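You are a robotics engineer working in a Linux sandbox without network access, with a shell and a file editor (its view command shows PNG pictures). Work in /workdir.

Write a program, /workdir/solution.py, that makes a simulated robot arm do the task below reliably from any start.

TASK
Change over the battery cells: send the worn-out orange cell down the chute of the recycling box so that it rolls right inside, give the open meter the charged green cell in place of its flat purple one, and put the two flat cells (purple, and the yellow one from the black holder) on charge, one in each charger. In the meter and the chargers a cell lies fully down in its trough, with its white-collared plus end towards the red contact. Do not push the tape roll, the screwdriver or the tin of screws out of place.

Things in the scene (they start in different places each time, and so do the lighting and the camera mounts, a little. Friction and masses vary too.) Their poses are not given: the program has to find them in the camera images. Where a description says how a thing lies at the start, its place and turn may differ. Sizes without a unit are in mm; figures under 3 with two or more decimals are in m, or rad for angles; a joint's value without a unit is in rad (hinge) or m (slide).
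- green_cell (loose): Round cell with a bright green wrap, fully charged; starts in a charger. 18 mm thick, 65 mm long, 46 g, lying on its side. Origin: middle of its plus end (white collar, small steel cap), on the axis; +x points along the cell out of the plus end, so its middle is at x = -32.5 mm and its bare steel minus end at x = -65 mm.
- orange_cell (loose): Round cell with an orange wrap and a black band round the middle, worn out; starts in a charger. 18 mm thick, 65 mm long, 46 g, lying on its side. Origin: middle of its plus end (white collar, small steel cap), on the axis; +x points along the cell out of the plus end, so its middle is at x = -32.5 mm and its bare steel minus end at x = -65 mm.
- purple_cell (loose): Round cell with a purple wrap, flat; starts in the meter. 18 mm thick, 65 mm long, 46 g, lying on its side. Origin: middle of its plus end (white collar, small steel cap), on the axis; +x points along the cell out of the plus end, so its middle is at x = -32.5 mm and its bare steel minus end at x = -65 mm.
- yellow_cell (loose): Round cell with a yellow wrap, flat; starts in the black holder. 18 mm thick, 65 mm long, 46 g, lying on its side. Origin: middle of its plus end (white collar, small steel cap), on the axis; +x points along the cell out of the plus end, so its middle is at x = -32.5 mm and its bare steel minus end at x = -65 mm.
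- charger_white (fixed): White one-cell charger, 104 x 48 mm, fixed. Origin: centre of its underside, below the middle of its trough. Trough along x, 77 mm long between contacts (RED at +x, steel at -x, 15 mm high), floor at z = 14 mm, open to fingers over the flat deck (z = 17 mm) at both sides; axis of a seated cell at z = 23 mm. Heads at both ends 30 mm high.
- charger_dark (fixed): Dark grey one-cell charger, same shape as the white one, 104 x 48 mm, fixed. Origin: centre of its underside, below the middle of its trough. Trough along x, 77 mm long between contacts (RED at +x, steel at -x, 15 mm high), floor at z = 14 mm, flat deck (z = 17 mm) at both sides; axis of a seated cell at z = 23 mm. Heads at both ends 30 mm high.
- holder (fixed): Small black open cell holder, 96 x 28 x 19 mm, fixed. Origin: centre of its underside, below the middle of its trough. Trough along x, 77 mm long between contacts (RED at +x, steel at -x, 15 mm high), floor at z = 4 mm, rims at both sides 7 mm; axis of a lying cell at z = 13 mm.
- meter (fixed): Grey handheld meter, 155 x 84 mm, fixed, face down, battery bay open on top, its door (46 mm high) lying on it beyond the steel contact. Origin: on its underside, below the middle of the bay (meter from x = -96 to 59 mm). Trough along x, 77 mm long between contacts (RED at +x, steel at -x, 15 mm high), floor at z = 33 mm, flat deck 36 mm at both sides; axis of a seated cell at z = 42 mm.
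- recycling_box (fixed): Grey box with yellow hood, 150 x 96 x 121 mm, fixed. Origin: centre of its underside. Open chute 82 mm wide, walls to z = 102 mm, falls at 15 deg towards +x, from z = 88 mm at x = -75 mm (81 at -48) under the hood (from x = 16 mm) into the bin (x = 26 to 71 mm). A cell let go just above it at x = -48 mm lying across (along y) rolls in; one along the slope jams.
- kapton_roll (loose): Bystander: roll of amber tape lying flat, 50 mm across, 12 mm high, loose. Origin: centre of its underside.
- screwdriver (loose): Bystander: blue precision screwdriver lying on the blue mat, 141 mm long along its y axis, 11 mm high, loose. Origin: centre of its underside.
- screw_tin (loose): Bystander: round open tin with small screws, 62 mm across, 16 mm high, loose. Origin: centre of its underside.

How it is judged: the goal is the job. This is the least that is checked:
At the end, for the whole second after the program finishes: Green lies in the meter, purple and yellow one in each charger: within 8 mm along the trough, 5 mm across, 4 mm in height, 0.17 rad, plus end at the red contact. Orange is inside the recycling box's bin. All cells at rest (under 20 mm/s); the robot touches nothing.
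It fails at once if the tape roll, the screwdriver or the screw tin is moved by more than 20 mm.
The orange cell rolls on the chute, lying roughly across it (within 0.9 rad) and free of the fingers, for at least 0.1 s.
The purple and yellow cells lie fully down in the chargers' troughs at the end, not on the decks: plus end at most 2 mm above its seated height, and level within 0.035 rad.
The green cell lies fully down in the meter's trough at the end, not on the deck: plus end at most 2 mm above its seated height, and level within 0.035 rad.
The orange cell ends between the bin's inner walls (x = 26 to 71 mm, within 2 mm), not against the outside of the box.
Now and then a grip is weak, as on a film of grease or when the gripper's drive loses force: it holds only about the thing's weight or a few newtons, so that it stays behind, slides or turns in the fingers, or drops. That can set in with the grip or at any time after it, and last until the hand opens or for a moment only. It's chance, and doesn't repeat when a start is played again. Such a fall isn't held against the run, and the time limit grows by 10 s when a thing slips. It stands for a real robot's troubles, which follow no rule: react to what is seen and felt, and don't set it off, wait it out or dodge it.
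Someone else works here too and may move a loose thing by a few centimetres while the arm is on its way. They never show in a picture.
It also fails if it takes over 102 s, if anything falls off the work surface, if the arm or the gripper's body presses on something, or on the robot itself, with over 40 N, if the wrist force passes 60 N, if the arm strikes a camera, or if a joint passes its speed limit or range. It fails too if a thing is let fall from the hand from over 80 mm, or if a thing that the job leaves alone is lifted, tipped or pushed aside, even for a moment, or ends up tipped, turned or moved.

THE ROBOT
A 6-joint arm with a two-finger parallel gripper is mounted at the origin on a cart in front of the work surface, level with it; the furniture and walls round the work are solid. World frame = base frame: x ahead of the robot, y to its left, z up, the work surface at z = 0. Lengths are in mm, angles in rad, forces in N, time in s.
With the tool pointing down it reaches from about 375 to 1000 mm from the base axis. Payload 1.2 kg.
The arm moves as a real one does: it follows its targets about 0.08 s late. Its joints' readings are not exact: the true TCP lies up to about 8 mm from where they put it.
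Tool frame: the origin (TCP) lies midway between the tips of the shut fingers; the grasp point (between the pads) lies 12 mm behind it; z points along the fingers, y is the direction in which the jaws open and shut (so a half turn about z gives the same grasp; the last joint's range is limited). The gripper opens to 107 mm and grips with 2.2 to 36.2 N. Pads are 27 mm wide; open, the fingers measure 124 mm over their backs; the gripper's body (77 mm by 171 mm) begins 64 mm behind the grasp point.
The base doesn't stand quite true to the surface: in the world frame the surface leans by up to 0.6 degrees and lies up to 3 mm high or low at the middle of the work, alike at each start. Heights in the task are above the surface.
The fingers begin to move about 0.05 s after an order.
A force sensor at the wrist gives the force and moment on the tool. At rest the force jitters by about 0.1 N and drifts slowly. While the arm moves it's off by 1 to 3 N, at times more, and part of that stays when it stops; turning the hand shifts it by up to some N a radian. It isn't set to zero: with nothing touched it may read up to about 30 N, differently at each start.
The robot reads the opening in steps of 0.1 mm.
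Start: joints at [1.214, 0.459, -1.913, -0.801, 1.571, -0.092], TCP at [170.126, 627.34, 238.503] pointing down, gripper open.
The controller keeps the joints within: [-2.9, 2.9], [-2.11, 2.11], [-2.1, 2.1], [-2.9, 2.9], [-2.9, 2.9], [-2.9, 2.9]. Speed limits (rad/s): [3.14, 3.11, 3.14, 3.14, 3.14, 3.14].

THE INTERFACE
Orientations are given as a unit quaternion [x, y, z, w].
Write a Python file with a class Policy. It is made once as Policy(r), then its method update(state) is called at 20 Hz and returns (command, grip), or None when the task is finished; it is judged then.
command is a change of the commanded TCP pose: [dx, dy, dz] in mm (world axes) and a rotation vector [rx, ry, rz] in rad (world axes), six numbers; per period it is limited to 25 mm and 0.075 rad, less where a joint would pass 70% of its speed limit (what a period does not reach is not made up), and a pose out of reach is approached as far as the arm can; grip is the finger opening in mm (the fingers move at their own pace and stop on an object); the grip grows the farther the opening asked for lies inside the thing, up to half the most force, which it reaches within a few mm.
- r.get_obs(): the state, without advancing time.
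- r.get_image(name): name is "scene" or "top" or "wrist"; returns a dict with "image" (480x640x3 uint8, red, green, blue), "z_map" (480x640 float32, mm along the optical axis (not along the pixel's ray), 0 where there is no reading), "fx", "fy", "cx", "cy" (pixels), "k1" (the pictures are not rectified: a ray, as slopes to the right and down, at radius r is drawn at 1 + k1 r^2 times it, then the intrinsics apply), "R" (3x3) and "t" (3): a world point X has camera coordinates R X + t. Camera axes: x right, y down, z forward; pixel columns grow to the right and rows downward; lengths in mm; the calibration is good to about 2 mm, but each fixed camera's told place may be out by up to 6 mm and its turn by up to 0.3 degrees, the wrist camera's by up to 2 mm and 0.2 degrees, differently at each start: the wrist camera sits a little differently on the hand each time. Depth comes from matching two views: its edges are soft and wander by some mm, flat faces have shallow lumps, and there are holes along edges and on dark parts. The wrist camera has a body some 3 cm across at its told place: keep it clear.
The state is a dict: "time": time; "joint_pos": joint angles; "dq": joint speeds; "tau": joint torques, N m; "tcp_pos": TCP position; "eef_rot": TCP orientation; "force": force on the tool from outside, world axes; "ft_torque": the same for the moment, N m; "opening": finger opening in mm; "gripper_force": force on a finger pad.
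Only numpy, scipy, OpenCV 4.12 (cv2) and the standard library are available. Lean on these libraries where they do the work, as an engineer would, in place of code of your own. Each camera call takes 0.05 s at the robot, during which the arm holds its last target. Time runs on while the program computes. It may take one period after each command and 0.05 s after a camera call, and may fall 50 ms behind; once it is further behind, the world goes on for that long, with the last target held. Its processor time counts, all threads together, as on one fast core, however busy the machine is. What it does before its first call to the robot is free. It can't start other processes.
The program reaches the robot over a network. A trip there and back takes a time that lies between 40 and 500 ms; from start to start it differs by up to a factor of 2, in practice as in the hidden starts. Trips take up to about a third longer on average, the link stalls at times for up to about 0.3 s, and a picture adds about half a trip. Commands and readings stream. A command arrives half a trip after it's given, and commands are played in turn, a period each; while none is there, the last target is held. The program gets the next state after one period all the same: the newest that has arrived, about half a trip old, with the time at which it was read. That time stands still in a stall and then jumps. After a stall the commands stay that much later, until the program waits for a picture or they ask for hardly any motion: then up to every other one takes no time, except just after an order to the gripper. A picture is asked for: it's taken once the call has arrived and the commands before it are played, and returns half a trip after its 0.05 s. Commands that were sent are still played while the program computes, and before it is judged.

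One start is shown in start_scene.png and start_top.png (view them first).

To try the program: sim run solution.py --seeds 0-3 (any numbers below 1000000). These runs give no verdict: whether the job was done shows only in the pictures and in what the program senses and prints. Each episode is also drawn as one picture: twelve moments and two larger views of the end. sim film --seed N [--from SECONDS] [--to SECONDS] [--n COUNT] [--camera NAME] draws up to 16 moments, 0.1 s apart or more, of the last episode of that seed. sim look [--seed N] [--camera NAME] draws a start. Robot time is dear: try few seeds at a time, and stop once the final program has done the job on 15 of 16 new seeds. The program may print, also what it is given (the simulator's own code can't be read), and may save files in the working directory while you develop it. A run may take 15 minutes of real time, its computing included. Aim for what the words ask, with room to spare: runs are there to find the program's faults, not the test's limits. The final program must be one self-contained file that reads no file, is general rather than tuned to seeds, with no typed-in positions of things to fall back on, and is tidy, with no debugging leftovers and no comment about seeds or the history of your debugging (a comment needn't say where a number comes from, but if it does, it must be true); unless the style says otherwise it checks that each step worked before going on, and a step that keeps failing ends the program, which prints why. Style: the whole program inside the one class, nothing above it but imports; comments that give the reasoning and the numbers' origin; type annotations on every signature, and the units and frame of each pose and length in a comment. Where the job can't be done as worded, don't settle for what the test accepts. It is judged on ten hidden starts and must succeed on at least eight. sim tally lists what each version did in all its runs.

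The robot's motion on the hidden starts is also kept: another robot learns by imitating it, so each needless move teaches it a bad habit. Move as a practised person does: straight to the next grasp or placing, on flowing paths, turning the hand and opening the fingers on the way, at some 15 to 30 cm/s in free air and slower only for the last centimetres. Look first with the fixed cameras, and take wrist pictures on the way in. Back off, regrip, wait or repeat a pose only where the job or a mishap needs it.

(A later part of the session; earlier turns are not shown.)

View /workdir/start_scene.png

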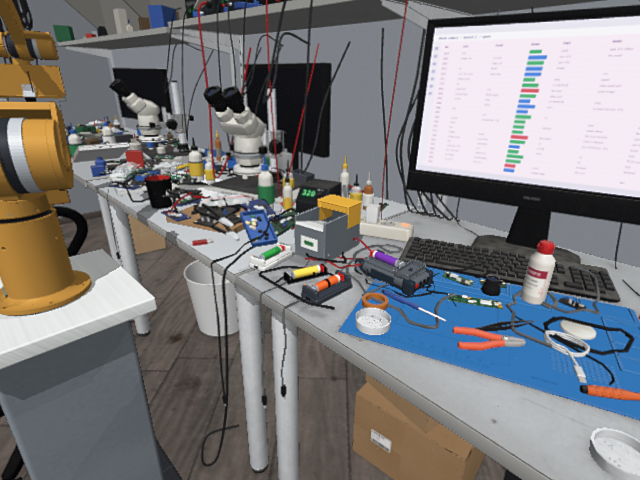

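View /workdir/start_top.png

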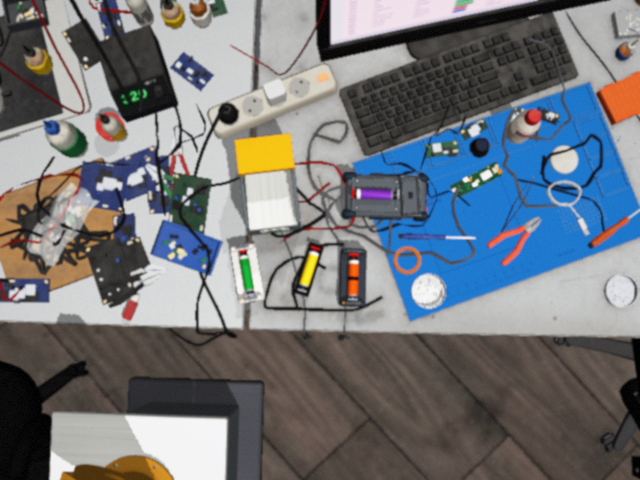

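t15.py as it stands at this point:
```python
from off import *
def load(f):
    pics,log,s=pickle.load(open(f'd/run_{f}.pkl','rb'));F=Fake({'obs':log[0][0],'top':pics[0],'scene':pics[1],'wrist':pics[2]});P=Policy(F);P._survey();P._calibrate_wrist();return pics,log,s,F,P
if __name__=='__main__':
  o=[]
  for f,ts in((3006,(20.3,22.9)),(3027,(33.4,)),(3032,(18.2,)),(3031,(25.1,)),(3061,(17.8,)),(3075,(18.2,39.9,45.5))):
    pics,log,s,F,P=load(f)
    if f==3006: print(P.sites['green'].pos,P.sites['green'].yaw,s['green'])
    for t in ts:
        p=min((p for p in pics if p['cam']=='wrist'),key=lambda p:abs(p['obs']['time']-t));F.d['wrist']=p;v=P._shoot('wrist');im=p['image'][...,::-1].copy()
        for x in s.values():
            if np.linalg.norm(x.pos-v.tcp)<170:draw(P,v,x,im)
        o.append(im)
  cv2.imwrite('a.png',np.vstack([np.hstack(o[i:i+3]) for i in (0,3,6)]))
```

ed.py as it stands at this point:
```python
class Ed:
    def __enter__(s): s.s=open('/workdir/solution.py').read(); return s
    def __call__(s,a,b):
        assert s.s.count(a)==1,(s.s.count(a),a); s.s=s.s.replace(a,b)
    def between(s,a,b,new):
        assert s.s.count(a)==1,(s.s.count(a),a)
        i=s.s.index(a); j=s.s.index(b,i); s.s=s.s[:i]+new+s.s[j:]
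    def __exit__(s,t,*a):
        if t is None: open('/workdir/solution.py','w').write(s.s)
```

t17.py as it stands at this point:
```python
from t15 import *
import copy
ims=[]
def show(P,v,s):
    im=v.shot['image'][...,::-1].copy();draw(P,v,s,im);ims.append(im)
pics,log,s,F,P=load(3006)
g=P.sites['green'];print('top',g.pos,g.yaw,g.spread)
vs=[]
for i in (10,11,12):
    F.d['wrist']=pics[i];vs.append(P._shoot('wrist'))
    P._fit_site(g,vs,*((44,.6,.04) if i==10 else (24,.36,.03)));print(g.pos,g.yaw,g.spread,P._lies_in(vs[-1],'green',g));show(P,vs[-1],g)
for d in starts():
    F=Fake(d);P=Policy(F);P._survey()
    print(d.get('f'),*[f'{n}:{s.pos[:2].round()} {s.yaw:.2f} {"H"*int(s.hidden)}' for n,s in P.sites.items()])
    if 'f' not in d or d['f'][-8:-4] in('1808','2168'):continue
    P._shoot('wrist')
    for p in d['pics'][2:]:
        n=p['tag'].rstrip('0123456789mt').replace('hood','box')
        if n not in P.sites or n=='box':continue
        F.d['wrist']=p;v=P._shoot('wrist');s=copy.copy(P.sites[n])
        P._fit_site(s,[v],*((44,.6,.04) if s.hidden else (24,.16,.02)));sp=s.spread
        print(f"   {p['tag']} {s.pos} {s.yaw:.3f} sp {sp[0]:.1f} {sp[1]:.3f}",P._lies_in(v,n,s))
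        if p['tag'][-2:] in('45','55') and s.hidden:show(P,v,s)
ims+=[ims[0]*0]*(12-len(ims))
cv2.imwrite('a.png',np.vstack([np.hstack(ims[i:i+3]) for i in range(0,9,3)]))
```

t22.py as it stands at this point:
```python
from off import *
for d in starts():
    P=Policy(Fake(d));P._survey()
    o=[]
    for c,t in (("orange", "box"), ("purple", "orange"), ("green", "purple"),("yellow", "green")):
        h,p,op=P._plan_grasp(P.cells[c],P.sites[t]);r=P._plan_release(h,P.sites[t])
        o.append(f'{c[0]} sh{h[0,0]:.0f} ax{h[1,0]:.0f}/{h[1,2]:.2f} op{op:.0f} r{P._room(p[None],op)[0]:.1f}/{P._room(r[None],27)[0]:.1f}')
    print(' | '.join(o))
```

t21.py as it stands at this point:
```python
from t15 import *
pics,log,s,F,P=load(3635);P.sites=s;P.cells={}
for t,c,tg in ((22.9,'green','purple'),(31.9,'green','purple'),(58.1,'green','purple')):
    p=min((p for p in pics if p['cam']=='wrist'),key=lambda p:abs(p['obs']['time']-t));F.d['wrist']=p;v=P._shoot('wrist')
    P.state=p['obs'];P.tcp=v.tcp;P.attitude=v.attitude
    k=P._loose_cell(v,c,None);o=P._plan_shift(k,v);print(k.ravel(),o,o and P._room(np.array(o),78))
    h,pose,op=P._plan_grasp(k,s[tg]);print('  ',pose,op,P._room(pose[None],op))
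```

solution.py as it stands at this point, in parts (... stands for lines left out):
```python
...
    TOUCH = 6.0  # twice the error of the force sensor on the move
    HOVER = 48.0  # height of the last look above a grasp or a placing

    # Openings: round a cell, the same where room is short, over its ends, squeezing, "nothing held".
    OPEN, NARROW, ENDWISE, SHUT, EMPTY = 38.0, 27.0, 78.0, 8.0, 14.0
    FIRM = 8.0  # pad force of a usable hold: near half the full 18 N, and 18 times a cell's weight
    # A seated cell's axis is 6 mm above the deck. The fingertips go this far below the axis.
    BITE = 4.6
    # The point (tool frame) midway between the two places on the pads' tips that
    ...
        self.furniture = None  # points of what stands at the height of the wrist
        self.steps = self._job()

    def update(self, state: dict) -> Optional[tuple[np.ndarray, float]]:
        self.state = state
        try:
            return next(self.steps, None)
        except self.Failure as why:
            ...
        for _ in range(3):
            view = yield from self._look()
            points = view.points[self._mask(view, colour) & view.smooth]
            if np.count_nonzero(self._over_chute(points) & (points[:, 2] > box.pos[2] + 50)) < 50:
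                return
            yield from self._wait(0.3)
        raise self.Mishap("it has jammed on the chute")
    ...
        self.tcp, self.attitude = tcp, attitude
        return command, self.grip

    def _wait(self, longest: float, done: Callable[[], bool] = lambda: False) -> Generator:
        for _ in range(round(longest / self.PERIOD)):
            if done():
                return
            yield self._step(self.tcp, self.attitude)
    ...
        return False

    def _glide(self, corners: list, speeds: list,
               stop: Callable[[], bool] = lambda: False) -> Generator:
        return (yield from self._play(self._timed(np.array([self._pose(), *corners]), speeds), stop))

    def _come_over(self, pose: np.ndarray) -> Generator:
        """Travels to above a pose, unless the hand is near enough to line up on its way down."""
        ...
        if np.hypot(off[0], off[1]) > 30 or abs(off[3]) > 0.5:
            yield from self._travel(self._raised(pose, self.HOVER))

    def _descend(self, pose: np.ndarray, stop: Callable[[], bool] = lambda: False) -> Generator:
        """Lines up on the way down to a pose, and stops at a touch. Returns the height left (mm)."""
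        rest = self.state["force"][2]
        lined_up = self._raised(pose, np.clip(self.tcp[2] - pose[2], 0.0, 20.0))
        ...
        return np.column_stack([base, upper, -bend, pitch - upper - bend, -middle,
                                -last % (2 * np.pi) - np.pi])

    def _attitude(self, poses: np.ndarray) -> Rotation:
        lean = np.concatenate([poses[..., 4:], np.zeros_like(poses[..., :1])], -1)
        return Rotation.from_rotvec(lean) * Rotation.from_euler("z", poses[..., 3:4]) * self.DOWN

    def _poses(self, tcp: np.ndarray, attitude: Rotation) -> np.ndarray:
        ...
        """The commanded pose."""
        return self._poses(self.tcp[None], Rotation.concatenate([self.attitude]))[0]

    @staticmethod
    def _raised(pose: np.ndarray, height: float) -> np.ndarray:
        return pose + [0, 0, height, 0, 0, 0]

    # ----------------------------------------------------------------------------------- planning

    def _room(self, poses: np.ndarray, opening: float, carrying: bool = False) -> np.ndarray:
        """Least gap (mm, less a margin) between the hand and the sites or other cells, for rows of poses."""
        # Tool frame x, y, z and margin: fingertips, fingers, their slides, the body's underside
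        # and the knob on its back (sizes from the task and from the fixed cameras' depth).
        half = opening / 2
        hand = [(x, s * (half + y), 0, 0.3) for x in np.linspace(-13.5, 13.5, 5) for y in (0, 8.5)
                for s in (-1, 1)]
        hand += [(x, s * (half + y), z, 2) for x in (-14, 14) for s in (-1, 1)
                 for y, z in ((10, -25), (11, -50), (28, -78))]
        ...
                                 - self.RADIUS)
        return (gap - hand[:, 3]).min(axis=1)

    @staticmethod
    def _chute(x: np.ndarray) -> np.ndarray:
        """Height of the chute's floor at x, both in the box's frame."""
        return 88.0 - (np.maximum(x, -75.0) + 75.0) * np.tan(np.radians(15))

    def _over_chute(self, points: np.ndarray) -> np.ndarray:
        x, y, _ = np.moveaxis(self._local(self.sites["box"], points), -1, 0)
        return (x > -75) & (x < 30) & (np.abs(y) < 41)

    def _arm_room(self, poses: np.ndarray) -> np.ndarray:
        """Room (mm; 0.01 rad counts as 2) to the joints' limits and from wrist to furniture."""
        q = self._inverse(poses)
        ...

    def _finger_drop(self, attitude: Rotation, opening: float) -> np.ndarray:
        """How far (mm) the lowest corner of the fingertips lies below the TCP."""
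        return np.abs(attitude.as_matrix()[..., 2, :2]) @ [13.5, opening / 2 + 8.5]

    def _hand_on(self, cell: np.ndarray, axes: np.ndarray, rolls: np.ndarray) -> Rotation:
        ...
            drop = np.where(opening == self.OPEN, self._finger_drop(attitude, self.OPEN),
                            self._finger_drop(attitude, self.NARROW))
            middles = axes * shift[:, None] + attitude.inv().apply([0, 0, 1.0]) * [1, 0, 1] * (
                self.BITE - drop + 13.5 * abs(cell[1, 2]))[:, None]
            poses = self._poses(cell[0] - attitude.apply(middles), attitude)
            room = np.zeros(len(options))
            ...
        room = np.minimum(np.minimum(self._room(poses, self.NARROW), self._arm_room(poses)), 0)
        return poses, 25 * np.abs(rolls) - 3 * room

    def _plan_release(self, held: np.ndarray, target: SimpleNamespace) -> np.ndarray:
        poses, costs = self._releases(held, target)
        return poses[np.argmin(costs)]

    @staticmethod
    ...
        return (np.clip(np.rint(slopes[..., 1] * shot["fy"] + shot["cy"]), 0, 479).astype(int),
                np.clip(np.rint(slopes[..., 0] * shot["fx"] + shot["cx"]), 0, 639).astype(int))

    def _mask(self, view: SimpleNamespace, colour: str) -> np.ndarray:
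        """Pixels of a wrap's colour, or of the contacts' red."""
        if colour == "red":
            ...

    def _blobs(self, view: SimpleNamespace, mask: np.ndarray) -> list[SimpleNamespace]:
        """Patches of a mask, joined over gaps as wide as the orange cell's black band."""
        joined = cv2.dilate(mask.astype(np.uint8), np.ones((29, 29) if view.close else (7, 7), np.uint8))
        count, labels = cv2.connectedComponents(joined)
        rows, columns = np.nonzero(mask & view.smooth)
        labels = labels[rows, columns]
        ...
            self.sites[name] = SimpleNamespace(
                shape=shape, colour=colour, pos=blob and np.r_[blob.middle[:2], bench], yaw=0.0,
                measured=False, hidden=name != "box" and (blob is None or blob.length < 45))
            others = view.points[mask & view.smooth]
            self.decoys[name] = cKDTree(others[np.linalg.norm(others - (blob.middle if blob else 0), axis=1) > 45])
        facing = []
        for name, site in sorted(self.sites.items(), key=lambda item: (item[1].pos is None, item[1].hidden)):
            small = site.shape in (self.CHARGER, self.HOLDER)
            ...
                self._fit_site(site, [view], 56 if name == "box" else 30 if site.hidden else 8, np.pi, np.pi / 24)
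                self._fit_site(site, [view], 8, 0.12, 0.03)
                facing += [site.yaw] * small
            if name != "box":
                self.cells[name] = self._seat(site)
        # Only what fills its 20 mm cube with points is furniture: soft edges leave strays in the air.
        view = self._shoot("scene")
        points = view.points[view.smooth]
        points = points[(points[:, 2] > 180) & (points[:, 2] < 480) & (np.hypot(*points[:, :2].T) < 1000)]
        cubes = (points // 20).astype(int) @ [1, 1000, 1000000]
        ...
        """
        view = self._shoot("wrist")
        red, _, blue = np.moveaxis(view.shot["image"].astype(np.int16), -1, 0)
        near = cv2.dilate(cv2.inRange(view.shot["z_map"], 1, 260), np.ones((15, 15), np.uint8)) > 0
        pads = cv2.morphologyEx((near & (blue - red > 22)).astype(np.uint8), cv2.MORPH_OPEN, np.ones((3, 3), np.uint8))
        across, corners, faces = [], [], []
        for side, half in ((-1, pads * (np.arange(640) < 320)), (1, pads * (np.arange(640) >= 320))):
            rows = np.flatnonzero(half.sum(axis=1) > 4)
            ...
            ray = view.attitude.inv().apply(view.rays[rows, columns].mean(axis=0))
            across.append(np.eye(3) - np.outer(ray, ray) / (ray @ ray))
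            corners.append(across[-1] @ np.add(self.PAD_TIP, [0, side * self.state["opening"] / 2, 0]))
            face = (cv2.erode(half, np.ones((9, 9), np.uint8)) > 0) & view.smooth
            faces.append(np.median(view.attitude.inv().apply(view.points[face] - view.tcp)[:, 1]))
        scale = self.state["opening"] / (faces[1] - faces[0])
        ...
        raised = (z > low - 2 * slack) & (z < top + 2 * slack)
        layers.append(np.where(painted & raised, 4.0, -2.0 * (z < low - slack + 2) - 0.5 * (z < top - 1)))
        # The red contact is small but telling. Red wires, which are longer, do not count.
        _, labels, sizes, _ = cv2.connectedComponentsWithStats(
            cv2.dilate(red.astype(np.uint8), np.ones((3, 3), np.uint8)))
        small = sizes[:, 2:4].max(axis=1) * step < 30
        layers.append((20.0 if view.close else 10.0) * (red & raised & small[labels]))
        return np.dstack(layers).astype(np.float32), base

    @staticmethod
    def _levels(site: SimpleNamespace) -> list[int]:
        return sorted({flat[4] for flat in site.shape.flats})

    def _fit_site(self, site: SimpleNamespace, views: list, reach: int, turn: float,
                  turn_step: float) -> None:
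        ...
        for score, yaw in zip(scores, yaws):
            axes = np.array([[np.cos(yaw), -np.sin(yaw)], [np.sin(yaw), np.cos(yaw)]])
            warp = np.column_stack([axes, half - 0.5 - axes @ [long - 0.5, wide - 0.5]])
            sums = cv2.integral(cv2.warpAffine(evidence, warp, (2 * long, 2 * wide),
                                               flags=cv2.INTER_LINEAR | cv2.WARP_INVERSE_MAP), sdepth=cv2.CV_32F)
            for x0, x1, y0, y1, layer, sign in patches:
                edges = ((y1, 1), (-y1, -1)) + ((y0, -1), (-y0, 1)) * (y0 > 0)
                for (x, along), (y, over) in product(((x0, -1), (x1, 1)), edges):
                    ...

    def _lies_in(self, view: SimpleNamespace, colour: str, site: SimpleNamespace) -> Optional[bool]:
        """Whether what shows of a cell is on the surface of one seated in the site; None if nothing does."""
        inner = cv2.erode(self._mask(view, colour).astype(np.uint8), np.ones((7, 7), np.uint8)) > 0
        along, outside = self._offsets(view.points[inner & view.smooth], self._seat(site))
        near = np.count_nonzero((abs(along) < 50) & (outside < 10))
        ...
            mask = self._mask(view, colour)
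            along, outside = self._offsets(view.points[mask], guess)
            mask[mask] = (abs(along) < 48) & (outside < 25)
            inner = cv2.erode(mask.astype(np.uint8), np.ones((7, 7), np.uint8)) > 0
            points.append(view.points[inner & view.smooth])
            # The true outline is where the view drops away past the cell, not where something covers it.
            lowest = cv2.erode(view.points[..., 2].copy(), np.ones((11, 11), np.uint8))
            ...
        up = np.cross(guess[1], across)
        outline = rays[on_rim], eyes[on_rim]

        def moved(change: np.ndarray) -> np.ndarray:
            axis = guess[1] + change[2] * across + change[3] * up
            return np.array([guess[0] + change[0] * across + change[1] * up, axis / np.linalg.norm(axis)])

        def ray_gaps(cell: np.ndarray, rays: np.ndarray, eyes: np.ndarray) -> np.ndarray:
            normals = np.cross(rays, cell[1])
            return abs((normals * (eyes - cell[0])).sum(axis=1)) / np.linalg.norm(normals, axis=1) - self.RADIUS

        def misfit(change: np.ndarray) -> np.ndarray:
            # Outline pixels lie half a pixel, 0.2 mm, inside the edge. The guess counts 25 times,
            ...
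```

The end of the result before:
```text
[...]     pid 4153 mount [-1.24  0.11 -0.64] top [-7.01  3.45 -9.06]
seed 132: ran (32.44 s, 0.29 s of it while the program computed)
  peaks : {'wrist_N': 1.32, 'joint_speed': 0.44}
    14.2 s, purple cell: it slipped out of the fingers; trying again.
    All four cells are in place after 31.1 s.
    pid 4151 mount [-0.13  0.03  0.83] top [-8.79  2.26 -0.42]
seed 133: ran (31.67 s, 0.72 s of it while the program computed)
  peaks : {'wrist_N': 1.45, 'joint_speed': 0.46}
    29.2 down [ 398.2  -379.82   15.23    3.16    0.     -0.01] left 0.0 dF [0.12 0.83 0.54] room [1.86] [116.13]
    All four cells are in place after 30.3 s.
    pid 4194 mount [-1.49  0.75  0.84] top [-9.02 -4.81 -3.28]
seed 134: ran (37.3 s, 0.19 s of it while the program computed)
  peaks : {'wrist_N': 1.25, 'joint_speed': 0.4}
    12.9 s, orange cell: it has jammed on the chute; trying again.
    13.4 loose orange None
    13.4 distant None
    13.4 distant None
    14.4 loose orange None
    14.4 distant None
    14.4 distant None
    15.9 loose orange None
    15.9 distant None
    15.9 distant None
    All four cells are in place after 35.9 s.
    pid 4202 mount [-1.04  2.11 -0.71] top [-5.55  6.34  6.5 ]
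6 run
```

```bash
cd /workdir && cat > t27.py <<'E'
from t15 import *
for f in (4152,4153,4202,4154,4151):
    pics,log,s,F,P=load(f);P.sites=s
    for p in pics[5:7]:
        F.d['wrist']=p;v=P._shoot('wrist')
        for hi in (17,18):
            P.HUES=dict(P.HUES,orange=(7,hi))
            pts=v.points[P._mask(v,'orange')&v.smooth];pts=pts[P._over_chute(pts)&(pts[:,2]>46)];l=P._local(s['box'],pts)
            print(f,round(p['obs']['time'],1),hi,len(pts),np.percentile(l,[1,99],axis=0).ravel() if len(pts) else '')
E
python3 t27.py
```

```text
4152 12.0 17 0 
4152 12.0 18 651 [-57.35 -22.18 235.11  -4.98 -20.94 240.07]
4152 12.4 17 1 [-42.62 -21.78 237.52 -42.62 -21.78 237.52]
4152 12.4 18 589 [-54.08 -22.04 233.91  -0.5  -20.97 238.6 ]
4153 11.9 17 104 [-42.23 -22.99 236.1  -31.2  -21.97 238.48]
4153 11.9 18 2278 [-45.44 -22.91 234.27   5.23 -21.36 240.54]
4153 12.3 17 93 [-41.53 -22.75 234.58 -29.73 -21.83 237.68]
4153 12.3 18 2268 [-45.38 -22.73 232.78   4.4  -21.03 239.23]
4202 11.7 17 1 [  6.35 -21.78 237.35   6.35 -21.78 237.35]
4202 11.7 18 1689 [ -5.91 -22.25 234.6   14.34 -20.61 241.24]
4202 12.2 17 0 
4202 12.2 18 1699 [ -6.36 -22.1  232.75  14.22 -20.09 239.63]
4154 11.9 17 0 
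4154 11.9 18 2 [-28.82 -20.2  230.09 -28.54 -19.9  230.48]
4154 13.4 17 0 
4154 13.4 18 0 
4151 11.1 17 0 
4151 11.1 18 0 
4151 12.5 17 0 
4151 12.5 18 0
```

```bash
cd /workdir && python3 - <<'E'
from ed import Ed
with Ed() as rep:
    rep('''            if np.count_nonzero(self._over_chute(points) & (points[:, 2] > box.pos[2] + 50)) < 50:
''','''            # Only at the chute's height: the hand's own body, higher up, is of nearly this colour.
            if np.count_nonzero(self._over_chute(points) & (abs(points[:, 2] - box.pos[2] - 80) < 30)) < 100:
''')
    rep('''            others = view.points[mask & view.smooth]
            self.decoys[name] = cKDTree(others[np.linalg.norm(others - (blob.middle if blob else 0), axis=1) > 45])
''','''            if name != "box":
                others = view.points[mask & view.smooth]
                own = np.linalg.norm(others - (blob.middle if blob else np.inf), axis=1) < 45
                self.decoys[name] = cKDTree(others[~own])
''')
E
awk 'length>110{print FILENAME":"FNR": "length}' solution.py | wc -l; awk 'length>118{print FNR": "length}' solution.py; python3 -m pyflakes solution.py 2>&1 | head; python3 - <<'E'
import ast
t=ast.parse(open('/workdir/solution.py').read())
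for n in ast.walk(t):
    if isinstance(n,ast.FunctionDef):
        if n.returns is None or any(a.annotation is None and a.arg!='self' for a in n.args.args): print('annot',n.name)
        if not ast.get_docstring(n): print('nodoc',n.name,[a.arg for a in n.args.args])
E
sed -n 128,330p solution.py
```

```text
19
835: 119
873: 119
nodoc __init__ ['self', 'r']
nodoc update ['self', 'state']
nodoc _job ['self']
nodoc _hand_empty ['self']
nodoc _wait ['self', 'longest', 'done']
nodoc _glide ['self', 'corners', 'speeds', 'stop']
nodoc _attitude ['self', 'poses']
nodoc _raised ['pose', 'height']
nodoc _over_chute ['self', 'points']
nodoc _plan_release ['self', 'held', 'target']
nodoc _levels ['site']
nodoc holds []
nodoc touches []
nodoc weigh ['tcp', 'yaws', 'opening', 'margin']
nodoc moved ['change']
nodoc ray_gaps ['cell', 'rays', 'eyes']
nodoc misfit ['change']
            return None

    # ------------------------------------------------------------------------------------ the job

    def _job(self) -> Generator:
        self._survey()
        self._calibrate_wrist()
        for colour, target in (("orange", "box"), ("purple", "orange"), ("green", "purple"),
                               ("yellow", "green")):
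            yield from self._transfer(colour, self.sites[target])
        yield from self._glide([self._ease(self._raised(self._pose(), 60.0))], [self.BRISK])
        print(f"All four cells are in place after {self.state['time']:.1f} s.")

    def _transfer(self, colour: str, target: SimpleNamespace) -> Generator:
        """Brings a cell to a site, fetching it anew from wherever a mishap leaves it."""
        self.colour = colour
        for _ in range(self.TRIES):
            try:
                if self.cells[colour] is None and not (yield from self._search(colour)):
                    if target.shape is self.BOX and self._over_chute(self.tcp):
                        return  # it slipped out over the chute and has rolled out of sight
                    raise self.Failure(f"the {colour} cell is nowhere to be seen")
                held = yield from self._pick(colour, target)
                yield from self._place(colour, held, target)
                return
            except self.Mishap as why:
                print(f"{self.state['time']:.1f} s, {colour} cell: {why}; trying again.")
        raise self.Failure(f"the {colour} cell was not in place after {self.TRIES} tries")

    def _pick(self, colour: str, target: SimpleNamespace) -> Generator:
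        """Grips a cell so that it can be laid in the target. Returns `held` (tool frame)."""
        view, seated = yield from self._approach(colour, target)
        held, pose, opening = self._plan_grasp(self.cells[colour], target)
        room = np.inf if seated else self._room(pose[None], opening)[0]
        shift = self._plan_shift(self.cells[colour], view) if self.hemmed_in or room < -0.5 else None
        self.hemmed_in = False
        if shift:
            yield from self._lay_in_the_open(colour, *shift)
            view, seated = yield from self._approach(colour, target)
            held, pose, opening = self._plan_grasp(self.cells[colour], target)
        elif room < -3.0:
            raise self.Failure(f"the fingers can reach neither the sides nor the ends of the {colour} cell")
        self.grip = opening
        yield from self._come_over(pose)
        # Stopped a little short, the fingertips still reach below the cell's axis.
        if (yield from self._descend(pose)) > (2.5 if seated else 4.0):
            self.hemmed_in = not seated
            raise self.Mishap("the fingers met something on the way down")
        if not (yield from self._squeeze(2 * self.RADIUS)):
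            if self._hand_empty():
                self.cells[colour] = None
            yield from self._let_go()
            raise self.Mishap("the fingers have no firm hold")
        return held

    def _squeeze(self, width: float) -> Generator:
        """Shuts the fingers on a thing of some width. Returns whether they hold it."""
        def holds() -> bool:
            return abs(self.state["opening"] - width) < 2 and self.state["gripper_force"] > self.FIRM

        self.grip = width - 2 * self.RADIUS + self.SHUT
        yield from self._wait(1.0, lambda: holds() or self.state["opening"] < width - 4)
        return holds()

    def _lay_in_the_open(self, colour: str, take: np.ndarray, put: np.ndarray) -> Generator:
        """Moves a stray cell by its ends from one pose to another, as no finger fits in at its side."""
        self.grip = self.ENDWISE
        yield from self._travel(self._raised(take, self.HOVER))
        if (yield from self._descend(take)) > 4.0:
            raise self.Mishap("there is no room for the fingers at its ends either")
        if (yield from self._squeeze(self.LENGTH)):
            yield from self._travel(self._raised(put, 30.0))
            yield from self._descend(put)
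            self.cells[colour][0] += put[:3] - take[:3]
        self.grip = self.ENDWISE
        yield from self._wait(0.3)
        yield from self._glide([self._raised(self._pose(), self.HOVER)], [self.BRISK])

    def _approach(self, colour: str, target: SimpleNamespace) -> Generator:
        """Comes to hover over a cell and measures it; a second look only if it is not as expected.

        Returns the last view, and whether the cell lies in a trough.
        """
        home = self.sites[colour]
        for _ in range(5):
            expected = self.cells[colour]
            _, pose, _ = self._plan_grasp(expected, target)
            height = self.tcp[2]
            for step in self._travel(self._raised(pose, self.HOVER)):
                if self.grip != self.NARROW or self.tcp[2] > height + 20:  # first out of a tight spot
                    self.grip = self.OPEN
                yield step
            views = [(yield from self._look())]
            if not home.measured:
                views = yield from self._measure_site(home, views[0])
                expected = self._seat(home)
            seat = next((site for site in self.sites.values() if site.measured and site.shape.axis
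                         and any(self._lies_in(view, colour, site) for view in views)), None)
            cell = (self._seated_cell(views, colour, seat, expected) if seat
                    else self._loose_cell(views[0], colour, expected))
            # Where something covers the place, the fingers have to tell whether the cell is there.
            if cell is None and home.hidden and self._at(expected, home):
                seat, cell = home, self._seat(home)
            elif cell is None and views[0].points[self._pixels(views[0], expected[0])][2] > expected[0, 2] + 12:
                cell = expected
            self.cells[colour] = cell
            if cell is None:
                raise self.Mishap("it is not where it was")
            # A cell outside a trough may be rolling still: it has to be seen twice in one place.
            if seat or np.linalg.norm(cell[0] - expected[0]) < 2.0:
                return views[-1], seat is not None
        raise self.Mishap("it does not lie still")

    def _place(self, colour: str, held: np.ndarray, target: SimpleNamespace) -> Generator:
        """Carries the held cell (tool frame) to the target, lets it go and checks where it lies."""
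        source = self.cells[colour]
        if (yield from self._travel(self._raised(self._plan_release(held, target), self.HOVER),
                                    self._hand_empty)):
            # Lost just after the lift, it has stayed behind; lost later, it may be anywhere.
            stayed = np.linalg.norm(self.state["tcp_pos"] - source[0]) < self.HOVER
            self.cells[colour] = source if stayed else None
            raise self.Mishap("it slipped out of the fingers")
        view = yield from self._look()
        if not target.measured:
            yield from self._measure_site(target, view)
        held = self._held_cell(view, colour, held)
        if self._plus_evidence(view, colour, view.attitude.apply(held) + [view.tcp, np.zeros(3)]) < self.REVERSED:
            held[1] *= -1
            home = self.sites[colour]
            if home.hidden and self._at(source, home):
                home.yaw += np.pi  # the trough it came from faces the way the cell did
        pose = self._plan_release(held, target)
        self.cells[colour] = None
        if self._hand_empty():
            raise self.Mishap("it slipped out of the fingers")
        yield from self._come_over(pose)
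        height_left = yield from self._descend(pose, self._hand_empty)
        felt_seated = height_left < 1.0 and not self._hand_empty()
        yield from self._let_go()
        if target.shape is self.BOX:
            yield from self._check_chute(colour, target)
        else:
            yield from self._check_trough(colour, target, felt_seated)

    def _check_chute(self, colour: str, box: SimpleNamespace) -> Generator:
        """Lifts the fingers out of the cell's way and sees that it has gone under the hood."""
        yield from self._glide([self._ease(self._raised(self._pose(), self.HOVER))], [self.BRISK])
        for _ in range(3):
            view = yield from self._look()
            points = view.points[self._mask(view, colour) & view.smooth]
            # Only at the chute's height: the hand's own body, higher up, is of nearly this colour.
            if np.count_nonzero(self._over_chute(points) & (abs(points[:, 2] - box.pos[2] - 80) < 30)) < 100:
                return
            yield from self._wait(0.3)
        raise self.Mishap("it has jammed on the chute")

    def _check_trough(self, colour: str, site: SimpleNamespace, felt_seated: bool) -> Generator:
        """Sees between the open fingers that the cell is down in the trough, the right way round.

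        Where the trough is all covered, it has to do that the cell went down to it unhindered.
        """
        for _ in range(2):
            view = self._shoot("wrist")
            seen_seated = self._lies_in(view, colour, site)
            if seen_seated or (seen_seated is None and site.hidden and felt_seated):
                self.cells[colour] = self._seat(site)
                if self._plus_evidence(view, colour, self.cells[colour]) > self.REVERSED:
                    return
                self.cells[colour][1] *= -1
                raise self.Mishap("it lies the wrong way round")
            yield from self._wait(0.4)  # it may yet roll in
        self.cells[colour] = self._loose_cell(view, colour, self._seat(site))
        raise self.Mishap("it is not down in the trough")

    def _search(self, colour: str) -> Generator:
        """Looks for a lost cell: from where the arm is, then with the arm out of the way."""
        self.grip = max(self.grip, self.NARROW)
        yield from self._wait(0.5)  # to let it land
        start = self._pose()
        aside = np.r_[0.75 * start[:2], 190.0, start[3], 0.0, 0.0]
        aside[:2] *= max(1.0, 400.0 / np.hypot(*aside[:2]))  # no nearer the base than is in reach
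        for stand in (None, self._raised(start, 190.0 - start[2]), aside):
            if stand is not None:
                yield from self._travel(stand)
            view = yield from self._look()
            self.cells[colour] = self._loose_cell(view, colour, None)
            for camera in ("top", "scene"):
                if self.cells[colour] is None:
                    self.cells[colour] = self._distant_cell(self._shoot(camera), colour)
            if self.cells[colour] is not None:
                return True
        yield from self._travel(start)
        return False

    def _let_go(self) -> Generator:
        """Opens the fingers, less wide if that would bring them closer to something already near."""
        wide, narrow = (self._room(self._pose()[None], width)[0] for width in (self.OPEN, self.NARROW))
        self.grip = self.OPEN if wide > min(narrow - 0.25, 1.5) else self.NARROW
        yield from self._wait(0.15)
        yield from self._wait(1.0, lambda: self.state["opening"] > self.grip - 3)

    def _hand_empty(self) -> bool:
        return self.state["opening"] < self.EMPTY
```

```bash
cd /workdir && awk 'length>110{print FNR": "$0}' solution.py; sed -n '/def _plan_shift/,/def _releases/p' solution.py
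```

```text
231:             elif cell is None and views[0].points[self._pixels(views[0], expected[0])][2] > expected[0, 2] + 12:
254:         if self._plus_evidence(view, colour, view.attitude.apply(held) + [view.tcp, np.zeros(3)]) < self.REVERSED:
408:         if not (yield from self._glide([lined_up, pose], [self.BRISK, self.SLOW], lambda: touches() or stop())):
657:             return poses, room, 3 * np.log1p(clutter / 5) - np.minimum(room, margin) - 10 * np.minimum(room, 0)
662:         takes, room, costs = weigh(middle + aside[:, None] * across, heading + side * np.pi / 2, self.ENDWISE, 3)
771:             hued = cv2.erode(cv2.inRange(view.hsv, (low, 60, 70), (high, 255, 255)), np.ones((3, 3), np.uint8))
789:             vividness = np.mean((saturation * value / 25500) ** 3)  # a lit wrap 1 to 9, other greens under 0.3
814:             blobs = [blob for blob in self._blobs(view, mask & near & (height > top - 18) & (height < top + 15))
835:                     site.pos = self._by_red_contact(view, site, near & (abs(height - site.shape.axis - 4) < 10), bench)
840:                 self._fit_site(site, [view], 56 if name == "box" else 30 if site.hidden else 8, np.pi, np.pi / 24)
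873:         pads = cv2.morphologyEx((near & (blue - red > 22)).astype(np.uint8), cv2.MORPH_OPEN, np.ones((3, 3), np.uint8))
967:                                                flags=cv2.INTER_LINEAR | cv2.WARP_INVERSE_MAP), sdepth=cv2.CV_32F)
1027:         return np.count_nonzero((abs(along) < 37) & (abs(outside) < 1.8)) > 0.85 * near if near > 150 else None
1046:             rim = (cv2.erode(mask.astype(np.uint8), np.ones((3, 3), np.uint8)) == 0) & (lowest < guess[0, 2] - 1)
1066:             return abs((normals * (eyes - cell[0])).sum(axis=1)) / np.linalg.norm(normals, axis=1) - self.RADIUS
1093:     def _seated_cell(self, views: list, colour: str, site: SimpleNamespace, expected: np.ndarray) -> np.ndarray:
1112:     def _loose_cell(self, view: SimpleNamespace, colour: str, expected: Optional[np.ndarray]) -> Optional[np.ndarray]:
1131:         blobs = [blob for blob in self._cell_blobs(view, colour) if blob.vividness > 0.5 and len(blob.points) > 25]
1161:         middle = np.median(points, axis=0) * [1, 0, 1] + np.cross(axis, [0, np.sign(axis[0]), 0]) * 0.85 * self.RADIUS
    def _plan_shift(self, cell: np.ndarray, view: SimpleNamespace) -> Optional[tuple[np.ndarray, np.ndarray]]:
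        """Poses at which to take a stray cell by its ends and to lay it on clear bench, if there is room."""
        heading = np.arctan2(cell[1, 1], cell[1, 0])
        across = np.array([-np.sin(heading), np.cos(heading), 0])
        # The tape, the tin and the screwdriver are in no model, so whatever the view shows off
        # the bench's level is kept from under the hand.
        points = view.points[::4, ::4][view.smooth[::4, ::4]]
        points = points[(self._offsets(points, cell)[1] > 3) & (points[:, 2] < view.tcp[2] - 5)
                        & (abs(points[:, 2] - self._bench()) > 8)]

        def weigh(tcp: np.ndarray, yaws: np.ndarray, opening: float, margin: float) -> tuple:
            attitude = Rotation.from_euler("z", yaws[:, None]) * self.DOWN
            poses = np.array([self._ease(pose) for pose in self._poses(tcp, attitude)])
            local = abs((points - tcp[:, None]) @ attitude.as_matrix()[..., :2])
            clutter = (local < np.add([13.5, opening / 2 + 8.5], margin)).all(axis=2).sum(axis=1)
            room = self._room(poses, opening)
            return poses, room, 3 * np.log1p(clutter / 5) - np.minimum(room, margin) - 10 * np.minimum(room, 0)

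        # The pads are wider than the cell, so they may have to meet it off their middle.
        aside, side = np.array(list(product((0, -4, 4, -8, 8, -11, 11), (-1, 1)))).T
        middle = cell[0] - [0, 0, self.BITE]
        takes, room, costs = weigh(middle + aside[:, None] * across, heading + side * np.pi / 2, self.ENDWISE, 3)
        best = np.argmin(costs + 0.1 * abs(aside) + 0.3 * abs(takes[:, 3] - self._pose()[3]))
        if room[best] < -3.0:
            return None
        ways = np.array([(np.cos(way), np.sin(way), 0) for way in np.arange(12) * np.pi / 6])
        moves = np.vstack([far * ways for far in (20, 45, 70, 100)])
        # Nowhere near the bench's edge: the top camera must have seen no drop for 50 mm around.
        around = self._pixels(self.overview, middle + moves[:, None] + 50 * ways)
        on_bench = (self.overview.points[around][..., 2] > self._bench() - 30).all(axis=1)
        puts = takes[best] + np.hstack([moves, 0 * moves])
        _, room, costs = weigh(puts[:, :3], puts[:, 3], self.ENDWISE, 10)
        fit = on_bench & (room > 0) & (self._arm_room(puts) > 0)
        costs += weigh(middle + moves, np.full(len(moves), heading), self.NARROW, 12)[2]
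        costs += 0.05 * np.linalg.norm(moves, axis=1)
        return (takes[best], puts[fit][np.argmin(costs[fit])]) if fit.any() else None

    def _releases(self, held: np.ndarray, target: SimpleNamespace) -> tuple[np.ndarray, np.ndarray]:
```

```bash
cd /workdir && cp solution.py v_b.py && python3 t17.py > ref.txt; python3 t22.py > ref2.txt; python3 t21.py > ref3.txt; python3 - <<'E'
from ed import Ed
import re
with Ed() as rep:
    rep('''    # A seated cell's axis is 6 mm above the deck.''','''    # Half the width of a pad (27 mm), and a fingertip's thickness: (124 - 107) / 2, from the task.
    PAD, TIP = 13.5, 8.5
    # A seated cell's axis is 6 mm above the deck.''')
    rep('''        hand = [(x, s * (half + y), 0, 0.3) for x in np.linspace(-13.5, 13.5, 5) for y in (0, 8.5)
                for s in (-1, 1)]''','''        hand = [(x, s * (half + y), 0, 0.3) for x in np.linspace(-self.PAD, self.PAD, 5)
                for y in (0, self.TIP) for s in (-1, 1)]''')
    rep("@ [13.5, opening / 2 + 8.5]","@ [self.PAD, opening / 2 + self.TIP]")
    rep("+ 13.5 * abs(cell[1, 2])","+ self.PAD * abs(cell[1, 2])")
    rep.between('''        def weigh(''','''        best = np.argmin(costs + 0.1''','''        def weigh(tcp: np.ndarray, yaws: np.ndarray, opening: float,
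                  margin: float) -> tuple[np.ndarray, np.ndarray, np.ndarray]:
            """Poses for rows of TCP points (world frame), their room (mm) and their costs."""
            attitude = Rotation.from_euler("z", yaws[:, None]) * self.DOWN
            poses = np.array([self._ease(pose) for pose in self._poses(tcp, attitude)])
            local = abs((points - tcp[:, None]) @ attitude.as_matrix()[..., :2])
            clutter = (local < np.add([self.PAD, opening / 2 + self.TIP], margin)).all(axis=2).sum(axis=1)
            room = self._room(poses, opening)
            costs = 3 * np.log1p(clutter / 5) - np.minimum(room, margin) - 10 * np.minimum(room, 0)
            return poses, room, costs

        # The pads are wider than the cell, so they may have to meet it off their middle.
        aside, side = np.array(list(product((0, -4, 4, -8, 8, -11, 11), (-1, 1)))).T
        middle = cell[0] - [0, 0, self.BITE]
        takes, room, costs = weigh(middle + aside[:, None] * across, heading + side * np.pi / 2,
                                   self.ENDWISE, 3)
''')
    rep('''            if cell is None and home.hidden and self._at(expected, home):
                seat, cell = home, self._seat(home)
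            elif cell is None and views[0].points[self._pixels(views[0], expected[0])][2] > expected[0, 2] + 12:
                cell = expected
''','''            covered = views[0].points[self._pixels(views[0], expected[0])][2] > expected[0, 2] + 12
            if cell is None and home.hidden and self._at(expected, home):
                seat, cell = home, self._seat(home)
            elif cell is None and covered:
                cell = expected
''')
    rep('''        if self._plus_evidence(view, colour, view.attitude.apply(held) + [view.tcp, np.zeros(3)]) < self.REVERSED:
''','''        carried = view.attitude.apply(held) + [view.tcp, np.zeros(3)]  # world frame
        if self._plus_evidence(view, colour, carried) < self.REVERSED:
''')
    rep('''        if not (yield from self._glide([lined_up, pose], [self.BRISK, self.SLOW], lambda: touches() or stop())):''',
'''        if not (yield from self._glide([lined_up, pose], [self.BRISK, self.SLOW],
                                       lambda: touches() or stop())):''')
    rep('''    def _mask(self, view''','''    @staticmethod
    def _shrunk(mask: np.ndarray, size: int) -> np.ndarray:
        """A mask eroded by a square of `size` pixels."""
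        return cv2.erode(mask.astype(np.uint8), np.ones((size, size), np.uint8)) > 0

    @staticmethod
    def _grown(mask: np.ndarray, size: int) -> np.ndarray:
        """A mask dilated by a square of `size` pixels, as 0 and 1."""
        return cv2.dilate((mask > 0).astype(np.uint8), np.ones((size, size), np.uint8))

    def _mask(self, view''')
    rep('''            hued = cv2.erode(cv2.inRange(view.hsv, (low, 60, 70), (high, 255, 255)), np.ones((3, 3), np.uint8))
            purest = np.sort(view.hsv[..., 1][hued > 0])''','''            hued = self._shrunk(cv2.inRange(view.hsv, (low, 60, 70), (high, 255, 255)), 3)
            purest = np.sort(view.hsv[..., 1][hued])''')
    rep('''        joined = cv2.dilate(mask.astype(np.uint8), np.ones((29, 29) if view.close else (7, 7), np.uint8))
        count, labels = cv2.connectedComponents(joined)''','''        count, labels = cv2.connectedComponents(self._grown(mask, 29 if view.close else 7))''')
    rep("  # a lit wrap 1 to 9, other greens under 0.3","  # over 1 for a lit wrap; boards are duller")
    rep('''            blobs = [blob for blob in self._blobs(view, mask & near & (height > top - 18) & (height < top + 15))
''','''            raised = near & (height > top - 18) & (height < top + 15)
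            blobs = [blob for blob in self._blobs(view, mask & raised)
''')
    rep('''                    site.pos = self._by_red_contact(view, site, near & (abs(height - site.shape.axis - 4) < 10), bench)
''','''                    raised = near & (abs(height - site.shape.axis - 4) < 10)
                    site.pos = self._by_red_contact(view, site, raised, bench)
''')
    rep('''                self._fit_site(site, [view], 56 if name == "box" else 30 if site.hidden else 8, np.pi, np.pi / 24)
''','''                # How far the origin may be from the middle of the paint that shows.
                offset = 56 if name == "box" else 30 if site.hidden else 8
                self._fit_site(site, [view], offset, np.pi, np.pi / 24)
''')
    rep('''        near = cv2.dilate(cv2.inRange(view.shot["z_map"], 1, 260), np.ones((15, 15), np.uint8)) > 0
        pads = cv2.morphologyEx((near & (blue - red > 22)).astype(np.uint8), cv2.MORPH_OPEN, np.ones((3, 3), np.uint8))
''','''        near = self._grown(cv2.inRange(view.shot["z_map"], 1, 260), 15) > 0
        pads = self._grown(self._shrunk(near & (blue - red > 22), 3), 3)
''')
    rep("(cv2.erode(half, np.ones((9, 9), np.uint8)) > 0) & view.smooth","self._shrunk(half, 9) & view.smooth")
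    rep('''cv2.connectedComponentsWithStats(
            cv2.dilate(red.astype(np.uint8), np.ones((3, 3), np.uint8)))''','''cv2.connectedComponentsWithStats(self._grown(red, 3))''')
    rep('''            sums = cv2.integral(cv2.warpAffine(evidence, warp, (2 * long, 2 * wide),
                                               flags=cv2.INTER_LINEAR | cv2.WARP_INVERSE_MAP), sdepth=cv2.CV_32F)
''','''            turned = cv2.warpAffine(evidence, warp, (2 * long, 2 * wide),
                                    flags=cv2.INTER_LINEAR | cv2.WARP_INVERSE_MAP)
            sums = cv2.integral(turned, sdepth=cv2.CV_32F)
''')
    rep("cv2.erode(self._mask(view, colour).astype(np.uint8), np.ones((7, 7), np.uint8)) > 0","self._shrunk(self._mask(view, colour), 7)")
    rep('''        return np.count_nonzero((abs(along) < 37) & (abs(outside) < 1.8)) > 0.85 * near if near > 150 else None''',
'''        seated = np.count_nonzero((abs(along) < 37) & (abs(outside) < 1.8))
        return seated > 0.85 * near if near > 150 else None''')
    rep('''            inner = cv2.erode(mask.astype(np.uint8), np.ones((7, 7), np.uint8)) > 0
            points.append(view.points[inner & view.smooth])''','''            points.append(view.points[self._shrunk(mask, 7) & view.smooth])''')
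    rep("(cv2.erode(mask.astype(np.uint8), np.ones((3, 3), np.uint8)) == 0) & (lowest","~self._shrunk(mask, 3) & (lowest")
    rep('''        def moved(change: np.ndarray) -> np.ndarray:
''','''        def moved(change: np.ndarray) -> np.ndarray:
            """The guess moved across and up (mm), and turned in yaw and pitch (rad)."""
''')
    rep('''            normals = np.cross(rays, cell[1])
            return abs((normals * (eyes - cell[0])).sum(axis=1)) / np.linalg.norm(normals, axis=1) - self.RADIUS
''','''            """By how much (mm) rays from eyes (world frame) miss a cell's surface."""
            normals = np.cross(rays, cell[1])
            normals /= np.linalg.norm(normals, axis=1, keepdims=True)
            return abs((normals * (eyes - cell[0])).sum(axis=1)) - self.RADIUS
''')
    rep('''site: SimpleNamespace, expected: np.ndarray) -> np.ndarray:
        """Measures a cell in its trough''','''site: SimpleNamespace,
                     expected: np.ndarray) -> np.ndarray:
        """Measures a cell in its trough''')
    rep('''colour: str, expected: Optional[np.ndarray]) -> Optional[np.ndarray]:''','''colour: str,
                    expected: Optional[np.ndarray]) -> Optional[np.ndarray]:''')
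    rep('''        blobs = [blob for blob in self._cell_blobs(view, colour) if blob.vividness > 0.5 and len(blob.points) > 25]''',
'''        blobs = [blob for blob in self._cell_blobs(view, colour)
                 if blob.vividness > 0.5 and len(blob.points) > 25]''')
    rep('''        middle = np.median(points, axis=0) * [1, 0, 1] + np.cross(axis, [0, np.sign(axis[0]), 0]) * 0.85 * self.RADIUS
''','''        inwards = np.cross(axis, [0, np.sign(axis[0]), 0])  # from the side that shows to the axis
        middle = np.median(points, axis=0) * [1, 0, 1] + inwards * 0.85 * self.RADIUS
''')
    rep('''    def update(self, state: dict) -> Optional[tuple[np.ndarray, float]]:
''','''    def update(self, state: dict) -> Optional[tuple[np.ndarray, float]]:
        """The next change of the TCP pose (mm and rad, world axes) and opening (mm); None at the end."""
''')
    rep('''    def _wait(self, longest: float, done: Callable[[], bool] = lambda: False) -> Generator:
''','''    def _wait(self, longest: float, done: Callable[[], bool] = lambda: False) -> Generator:
        """Holds still until `done`, or for `longest` seconds."""
''')
    rep('''               stop: Callable[[], bool] = lambda: False) -> Generator:
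        return (yield''','''               stop: Callable[[], bool] = lambda: False) -> Generator:
        """Moves through poses, a speed (mm/s) for each leg. Returns whether `stop` cut it short."""
        return (yield''')
    rep('''    def _attitude(self, poses: np.ndarray) -> Rotation:
''','''    def _attitude(self, poses: np.ndarray) -> Rotation:
        """The tool frame's turn in the world frame, for rows of poses."""
''')
    rep('''    def _raised(pose: np.ndarray, height: float) -> np.ndarray:
''','''    def _raised(pose: np.ndarray, height: float) -> np.ndarray:
        """A pose `height` mm further up the world's z."""
''')
    rep('''    def _over_chute(self, points: np.ndarray) -> np.ndarray:
''','''    def _over_chute(self, points: np.ndarray) -> np.ndarray:
        """Which world points are above the chute's floor."""
''')
    rep('''    def _plan_release(self, held: np.ndarray, target: SimpleNamespace) -> np.ndarray:
''','''    def _plan_release(self, held: np.ndarray, target: SimpleNamespace) -> np.ndarray:
        """The best pose from which to let a held cell (tool frame) go at the target."""
''')
    rep('''    def _levels(site: SimpleNamespace) -> list[int]:
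''','''    def _levels(site: SimpleNamespace) -> list[int]:
        """The heights (mm, site's frame) of a site's flats."""
''')
    rep("Where the trough is all covered, it has to do that the cell went down to it unhindered.","Where the trough is all covered, it must suffice that the cell went down to it unhindered.")
    rep('''"""Shuts the fingers on a thing of some width.''','''"""Shuts the fingers on a thing `width` mm wide.''')
    rep('''        self.grip = width - 2 * self.RADIUS + self.SHUT
''','''        self.grip = width - self.SQUEEZE
''')
    rep('''    # Openings: round a cell, the same where room is short, over its ends, squeezing, "nothing held".
    OPEN, NARROW, ENDWISE, SHUT, EMPTY = 38.0, 27.0, 78.0, 8.0, 14.0
''','''    # Openings: round a cell, the same where room is short, over its ends, and "nothing is held".
    OPEN, NARROW, ENDWISE, EMPTY = 38.0, 27.0, 78.0, 14.0
    SQUEEZE = 10.0  # how far inside a thing the opening is asked for: well past the full grip
''')
E
grep -n "SHUT\|13\.5\|8\.5" solution.py; awk 'length>110{print FNR": "$0}' solution.py; python3 t17.py | diff - ref.txt | head -6; python3 t22.py | diff - ref2.txt;  python3 t21.py | diff - ref3.txt; sed -n 1,125p solution.py
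```

```text
60:    PAD, TIP = 13.5, 8.5
from itertools import product
from types import SimpleNamespace
from typing import Any, Callable, Generator, Optional

import cv2
import numpy as np
from scipy.ndimage import convolve1d
from scipy.optimize import least_squares
from scipy.spatial import cKDTree
from scipy.spatial.transform import Rotation


class Policy:
    """Changes over the four battery cells.

    Only one order needs no parking place: orange to the box, purple to the charger thus freed,
    green to the meter, yellow to the other charger. Every trough is therefore emptied before it
    is filled, and is measured by the wrist camera while the arm is there. The arm comes back in
    the same posture, so the error of its joint readings cancels.

    Lengths are in mm, angles in rad, forces in N, times in s. Points are in the world frame
    unless a comment names another frame. Four kinds of value recur:
      pose: [x, y, z, yaw, lean_x, lean_y], the TCP and the hand's attitude in the world frame:
            pointing down with tool x at `yaw`, then turned by the rotation vector `lean`.
      cell: 2 x 3, a cell's middle and the unit vector towards its plus end; in the world frame,
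            or in the tool frame where it is called `held`.
      site: a fixed thing: its shape, its origin `pos` and the `yaw` of its x axis (world frame).
      view: a picture with the ray and the world point of every pixel.
    The methods that take time are generators of (command, grip), one item a period.
    """

    class Mishap(Exception):
        """A step went wrong in a way that another try may mend."""

    class Failure(Exception):
        """The job cannot go on."""

    PERIOD = 0.05
    TRIES = 6  # per cell

    # Arm, fitted to logged joint angles and TCP poses: height of the shoulder, upper arm, forearm,
    # link from joint 4 to joint 5, that link's offset to the left, and joint 5 to the TCP.
    SHOULDER, UPPER, FORE, LINK, OFFSET, TOOL = 263.58, 518.4, 379.15, 153.79, 59.96, 217.79
    FLANGE = Rotation.from_matrix([[0, -1, 0], [0, 0, -1], [1, 0, 0]])  # tool frame in link 6
    DOWN = Rotation.from_euler("x", np.pi)

    # Speeds of the TCP (mm/s) in free air, going down to a thing, and over the last 20 mm, where
    # an unforeseen touch must be stopped despite the delay: the arm is about 5 N/mm stiff.
    FAST, BRISK, SLOW = 280.0, 150.0, 45.0
    # Rates (rad/s) under the controller's limits (1.5 and 2.2), so that no command is cut short.
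    TURN_RATE, JOINT_RATE = 1.3, 1.6
    TOUCH = 6.0  # twice the error of the force sensor on the move
    HOVER = 48.0  # height of the last look above a grasp or a placing

    # Openings: round a cell, the same where room is short, over its ends, and "nothing is held".
    OPEN, NARROW, ENDWISE, EMPTY = 38.0, 27.0, 78.0, 14.0
    SQUEEZE = 10.0  # how far inside a thing the opening is asked for: well past the full grip
    FIRM = 8.0  # pad force of a usable hold: near half the full 18 N, and 18 times a cell's weight
    # Half the width of a pad (27 mm), and a fingertip's thickness: (124 - 107) / 2, from the task.
    PAD, TIP = 13.5, 8.5
    # A seated cell's axis is 6 mm above the deck. The fingertips go this far below the axis.
    BITE = 4.6
    # The point (tool frame) midway between the two places on the pads' tips that
    # _calibrate_wrist sights; set so that the camera agrees with touch and with held cells.
    PAD_TIP = (5.1, 0.3, -2.2)

    # Cell: radius, length, and the ends of its coloured wrap from its middle (measured in pictures).
    RADIUS, LENGTH, WRAP = 9.0, 65.0, (-29.5, 26.0)
    REVERSED = -0.25  # below this, _plus_evidence is sure: more than either of its cues is ever out
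    # OpenCV hue ranges (0 to 179) of the wraps, from pictures; glare from the blue mat turns green
    # as far as 83. The box's hood is yellow too.
    HUES = {"orange": (7, 18), "yellow": (20, 37), "green": (55, 87), "purple": (124, 150)}

    # Shapes in their own frames, from the task's sizes and from wrist depth maps; all are mirrored
    # in y. axis: height of a seated cell's axis. flats: (x0, x1, y0, y1, z), level patches that a
    # camera sees, the bench round the thing included. paint: (x0, x1, y1, z0, z1), the cell's wrap
    # or the hood. solids: (x0, x1, y1, z), blocks that the hand must miss.
    CHARGER = SimpleNamespace(
        axis=23.0, paint=(-30, 26, 9, 23, 32),
        flats=((-38, 38, 12, 22, 17), (-50, -42, 0, 20, 30), (42, 50, 0, 20, 30),
               (-52, 52, 26, 36, 0), (-64, -54, 0, 26, 0), (54, 64, 0, 26, 0)),
        solids=((-52, 52, 24, 17), (-52, -38, 24, 30), (38, 52, 24, 30)))
    HOLDER = SimpleNamespace(
        axis=13.0, paint=(-30, 26, 9, 13, 22),
        flats=((-46, -40, 0, 10, 19), (40, 46, 0, 10, 19),
               (-48, 48, 16, 26, 0), (-60, -50, 0, 14, 0), (50, 60, 0, 14, 0)),
        solids=((-48, 48, 14, 7), (-48, -38, 14, 19), (38, 48, 14, 19)))
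    METER = SimpleNamespace(
        axis=42.0, paint=(-30, 26, 9, 42, 51),
        flats=((-42, 48, 12, 30, 36), (-74, -50, 0, 34, 38), (-40, 44, 34, 40, 30),
               (-90, 54, 44, 56, 0), (-110, -98, 0, 42, 0), (62, 74, 0, 42, 0)),
        solids=((-96, 59, 42, 36), (-82, -38, 42, 48), (38, 44, 10, 48)))
    BOX = SimpleNamespace(
        axis=None, paint=(16, 76, 48, 118, 121),
        flats=((18, 74, 0, 46, 121), (-74, 14, 42, 48, 101), (-72, -60, 0, 38, 86),
               (-54, -42, 0, 38, 81), (-36, -24, 0, 38, 76), (-74, 74, 52, 62, 0),
               (-90, -78, 0, 48, 0)),
        solids=((-75, 75, 48, 102), (16, 76, 49, 121)))

    def __init__(self, r: Any) -> None:
        cv2.setNumThreads(1)  # the time of every thread counts
        self.r = r
        self.state = r.get_obs()
        self.grip = float(self.state["opening"])
        # The arm starts pointing straight down. Taking its sag out of the readings gives the pose
        # that the controller holds, and that the commands add up from.
        self.start = np.array(self.state["joint_pos"], float)
        self.start[3] = np.pi / 2 - self.start[1] + self.start[2]
        tcp, attitude = self._forward(self.start[None])
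        self.tcp, self.attitude = tcp[0], attitude[0]  # as commanded, world frame
        self.slopes = {}  # camera -> ray of each pixel, camera frame
        self.mount = None  # wrist camera's told place and turn in the tool frame
        self.mount_error = np.zeros(3)  # true less told place of the wrist camera, tool frame
        self.depth_scale = 1.0  # true depth over the wrist camera's
        self.top_error = np.zeros(3)  # where the arm finds things less where the top camera does
        self.sites = {}  # by the colour of the cell that starts in them, and "box"
        self.cells = {}  # colour -> cell, as last known
        self.decoys = {}  # colour -> points of other things of that colour, as the top camera has them
        self.colour = None  # of the cell being moved
        self.overview = None  # the top camera's view of the start
        self.hemmed_in = False  # whether the fingers have just found no room beside a stray cell
        self.furniture = None  # points of what stands at the height of the wrist
        self.steps = self._job()

    def update(self, state: dict) -> Optional[tuple[np.ndarray, float]]:
```

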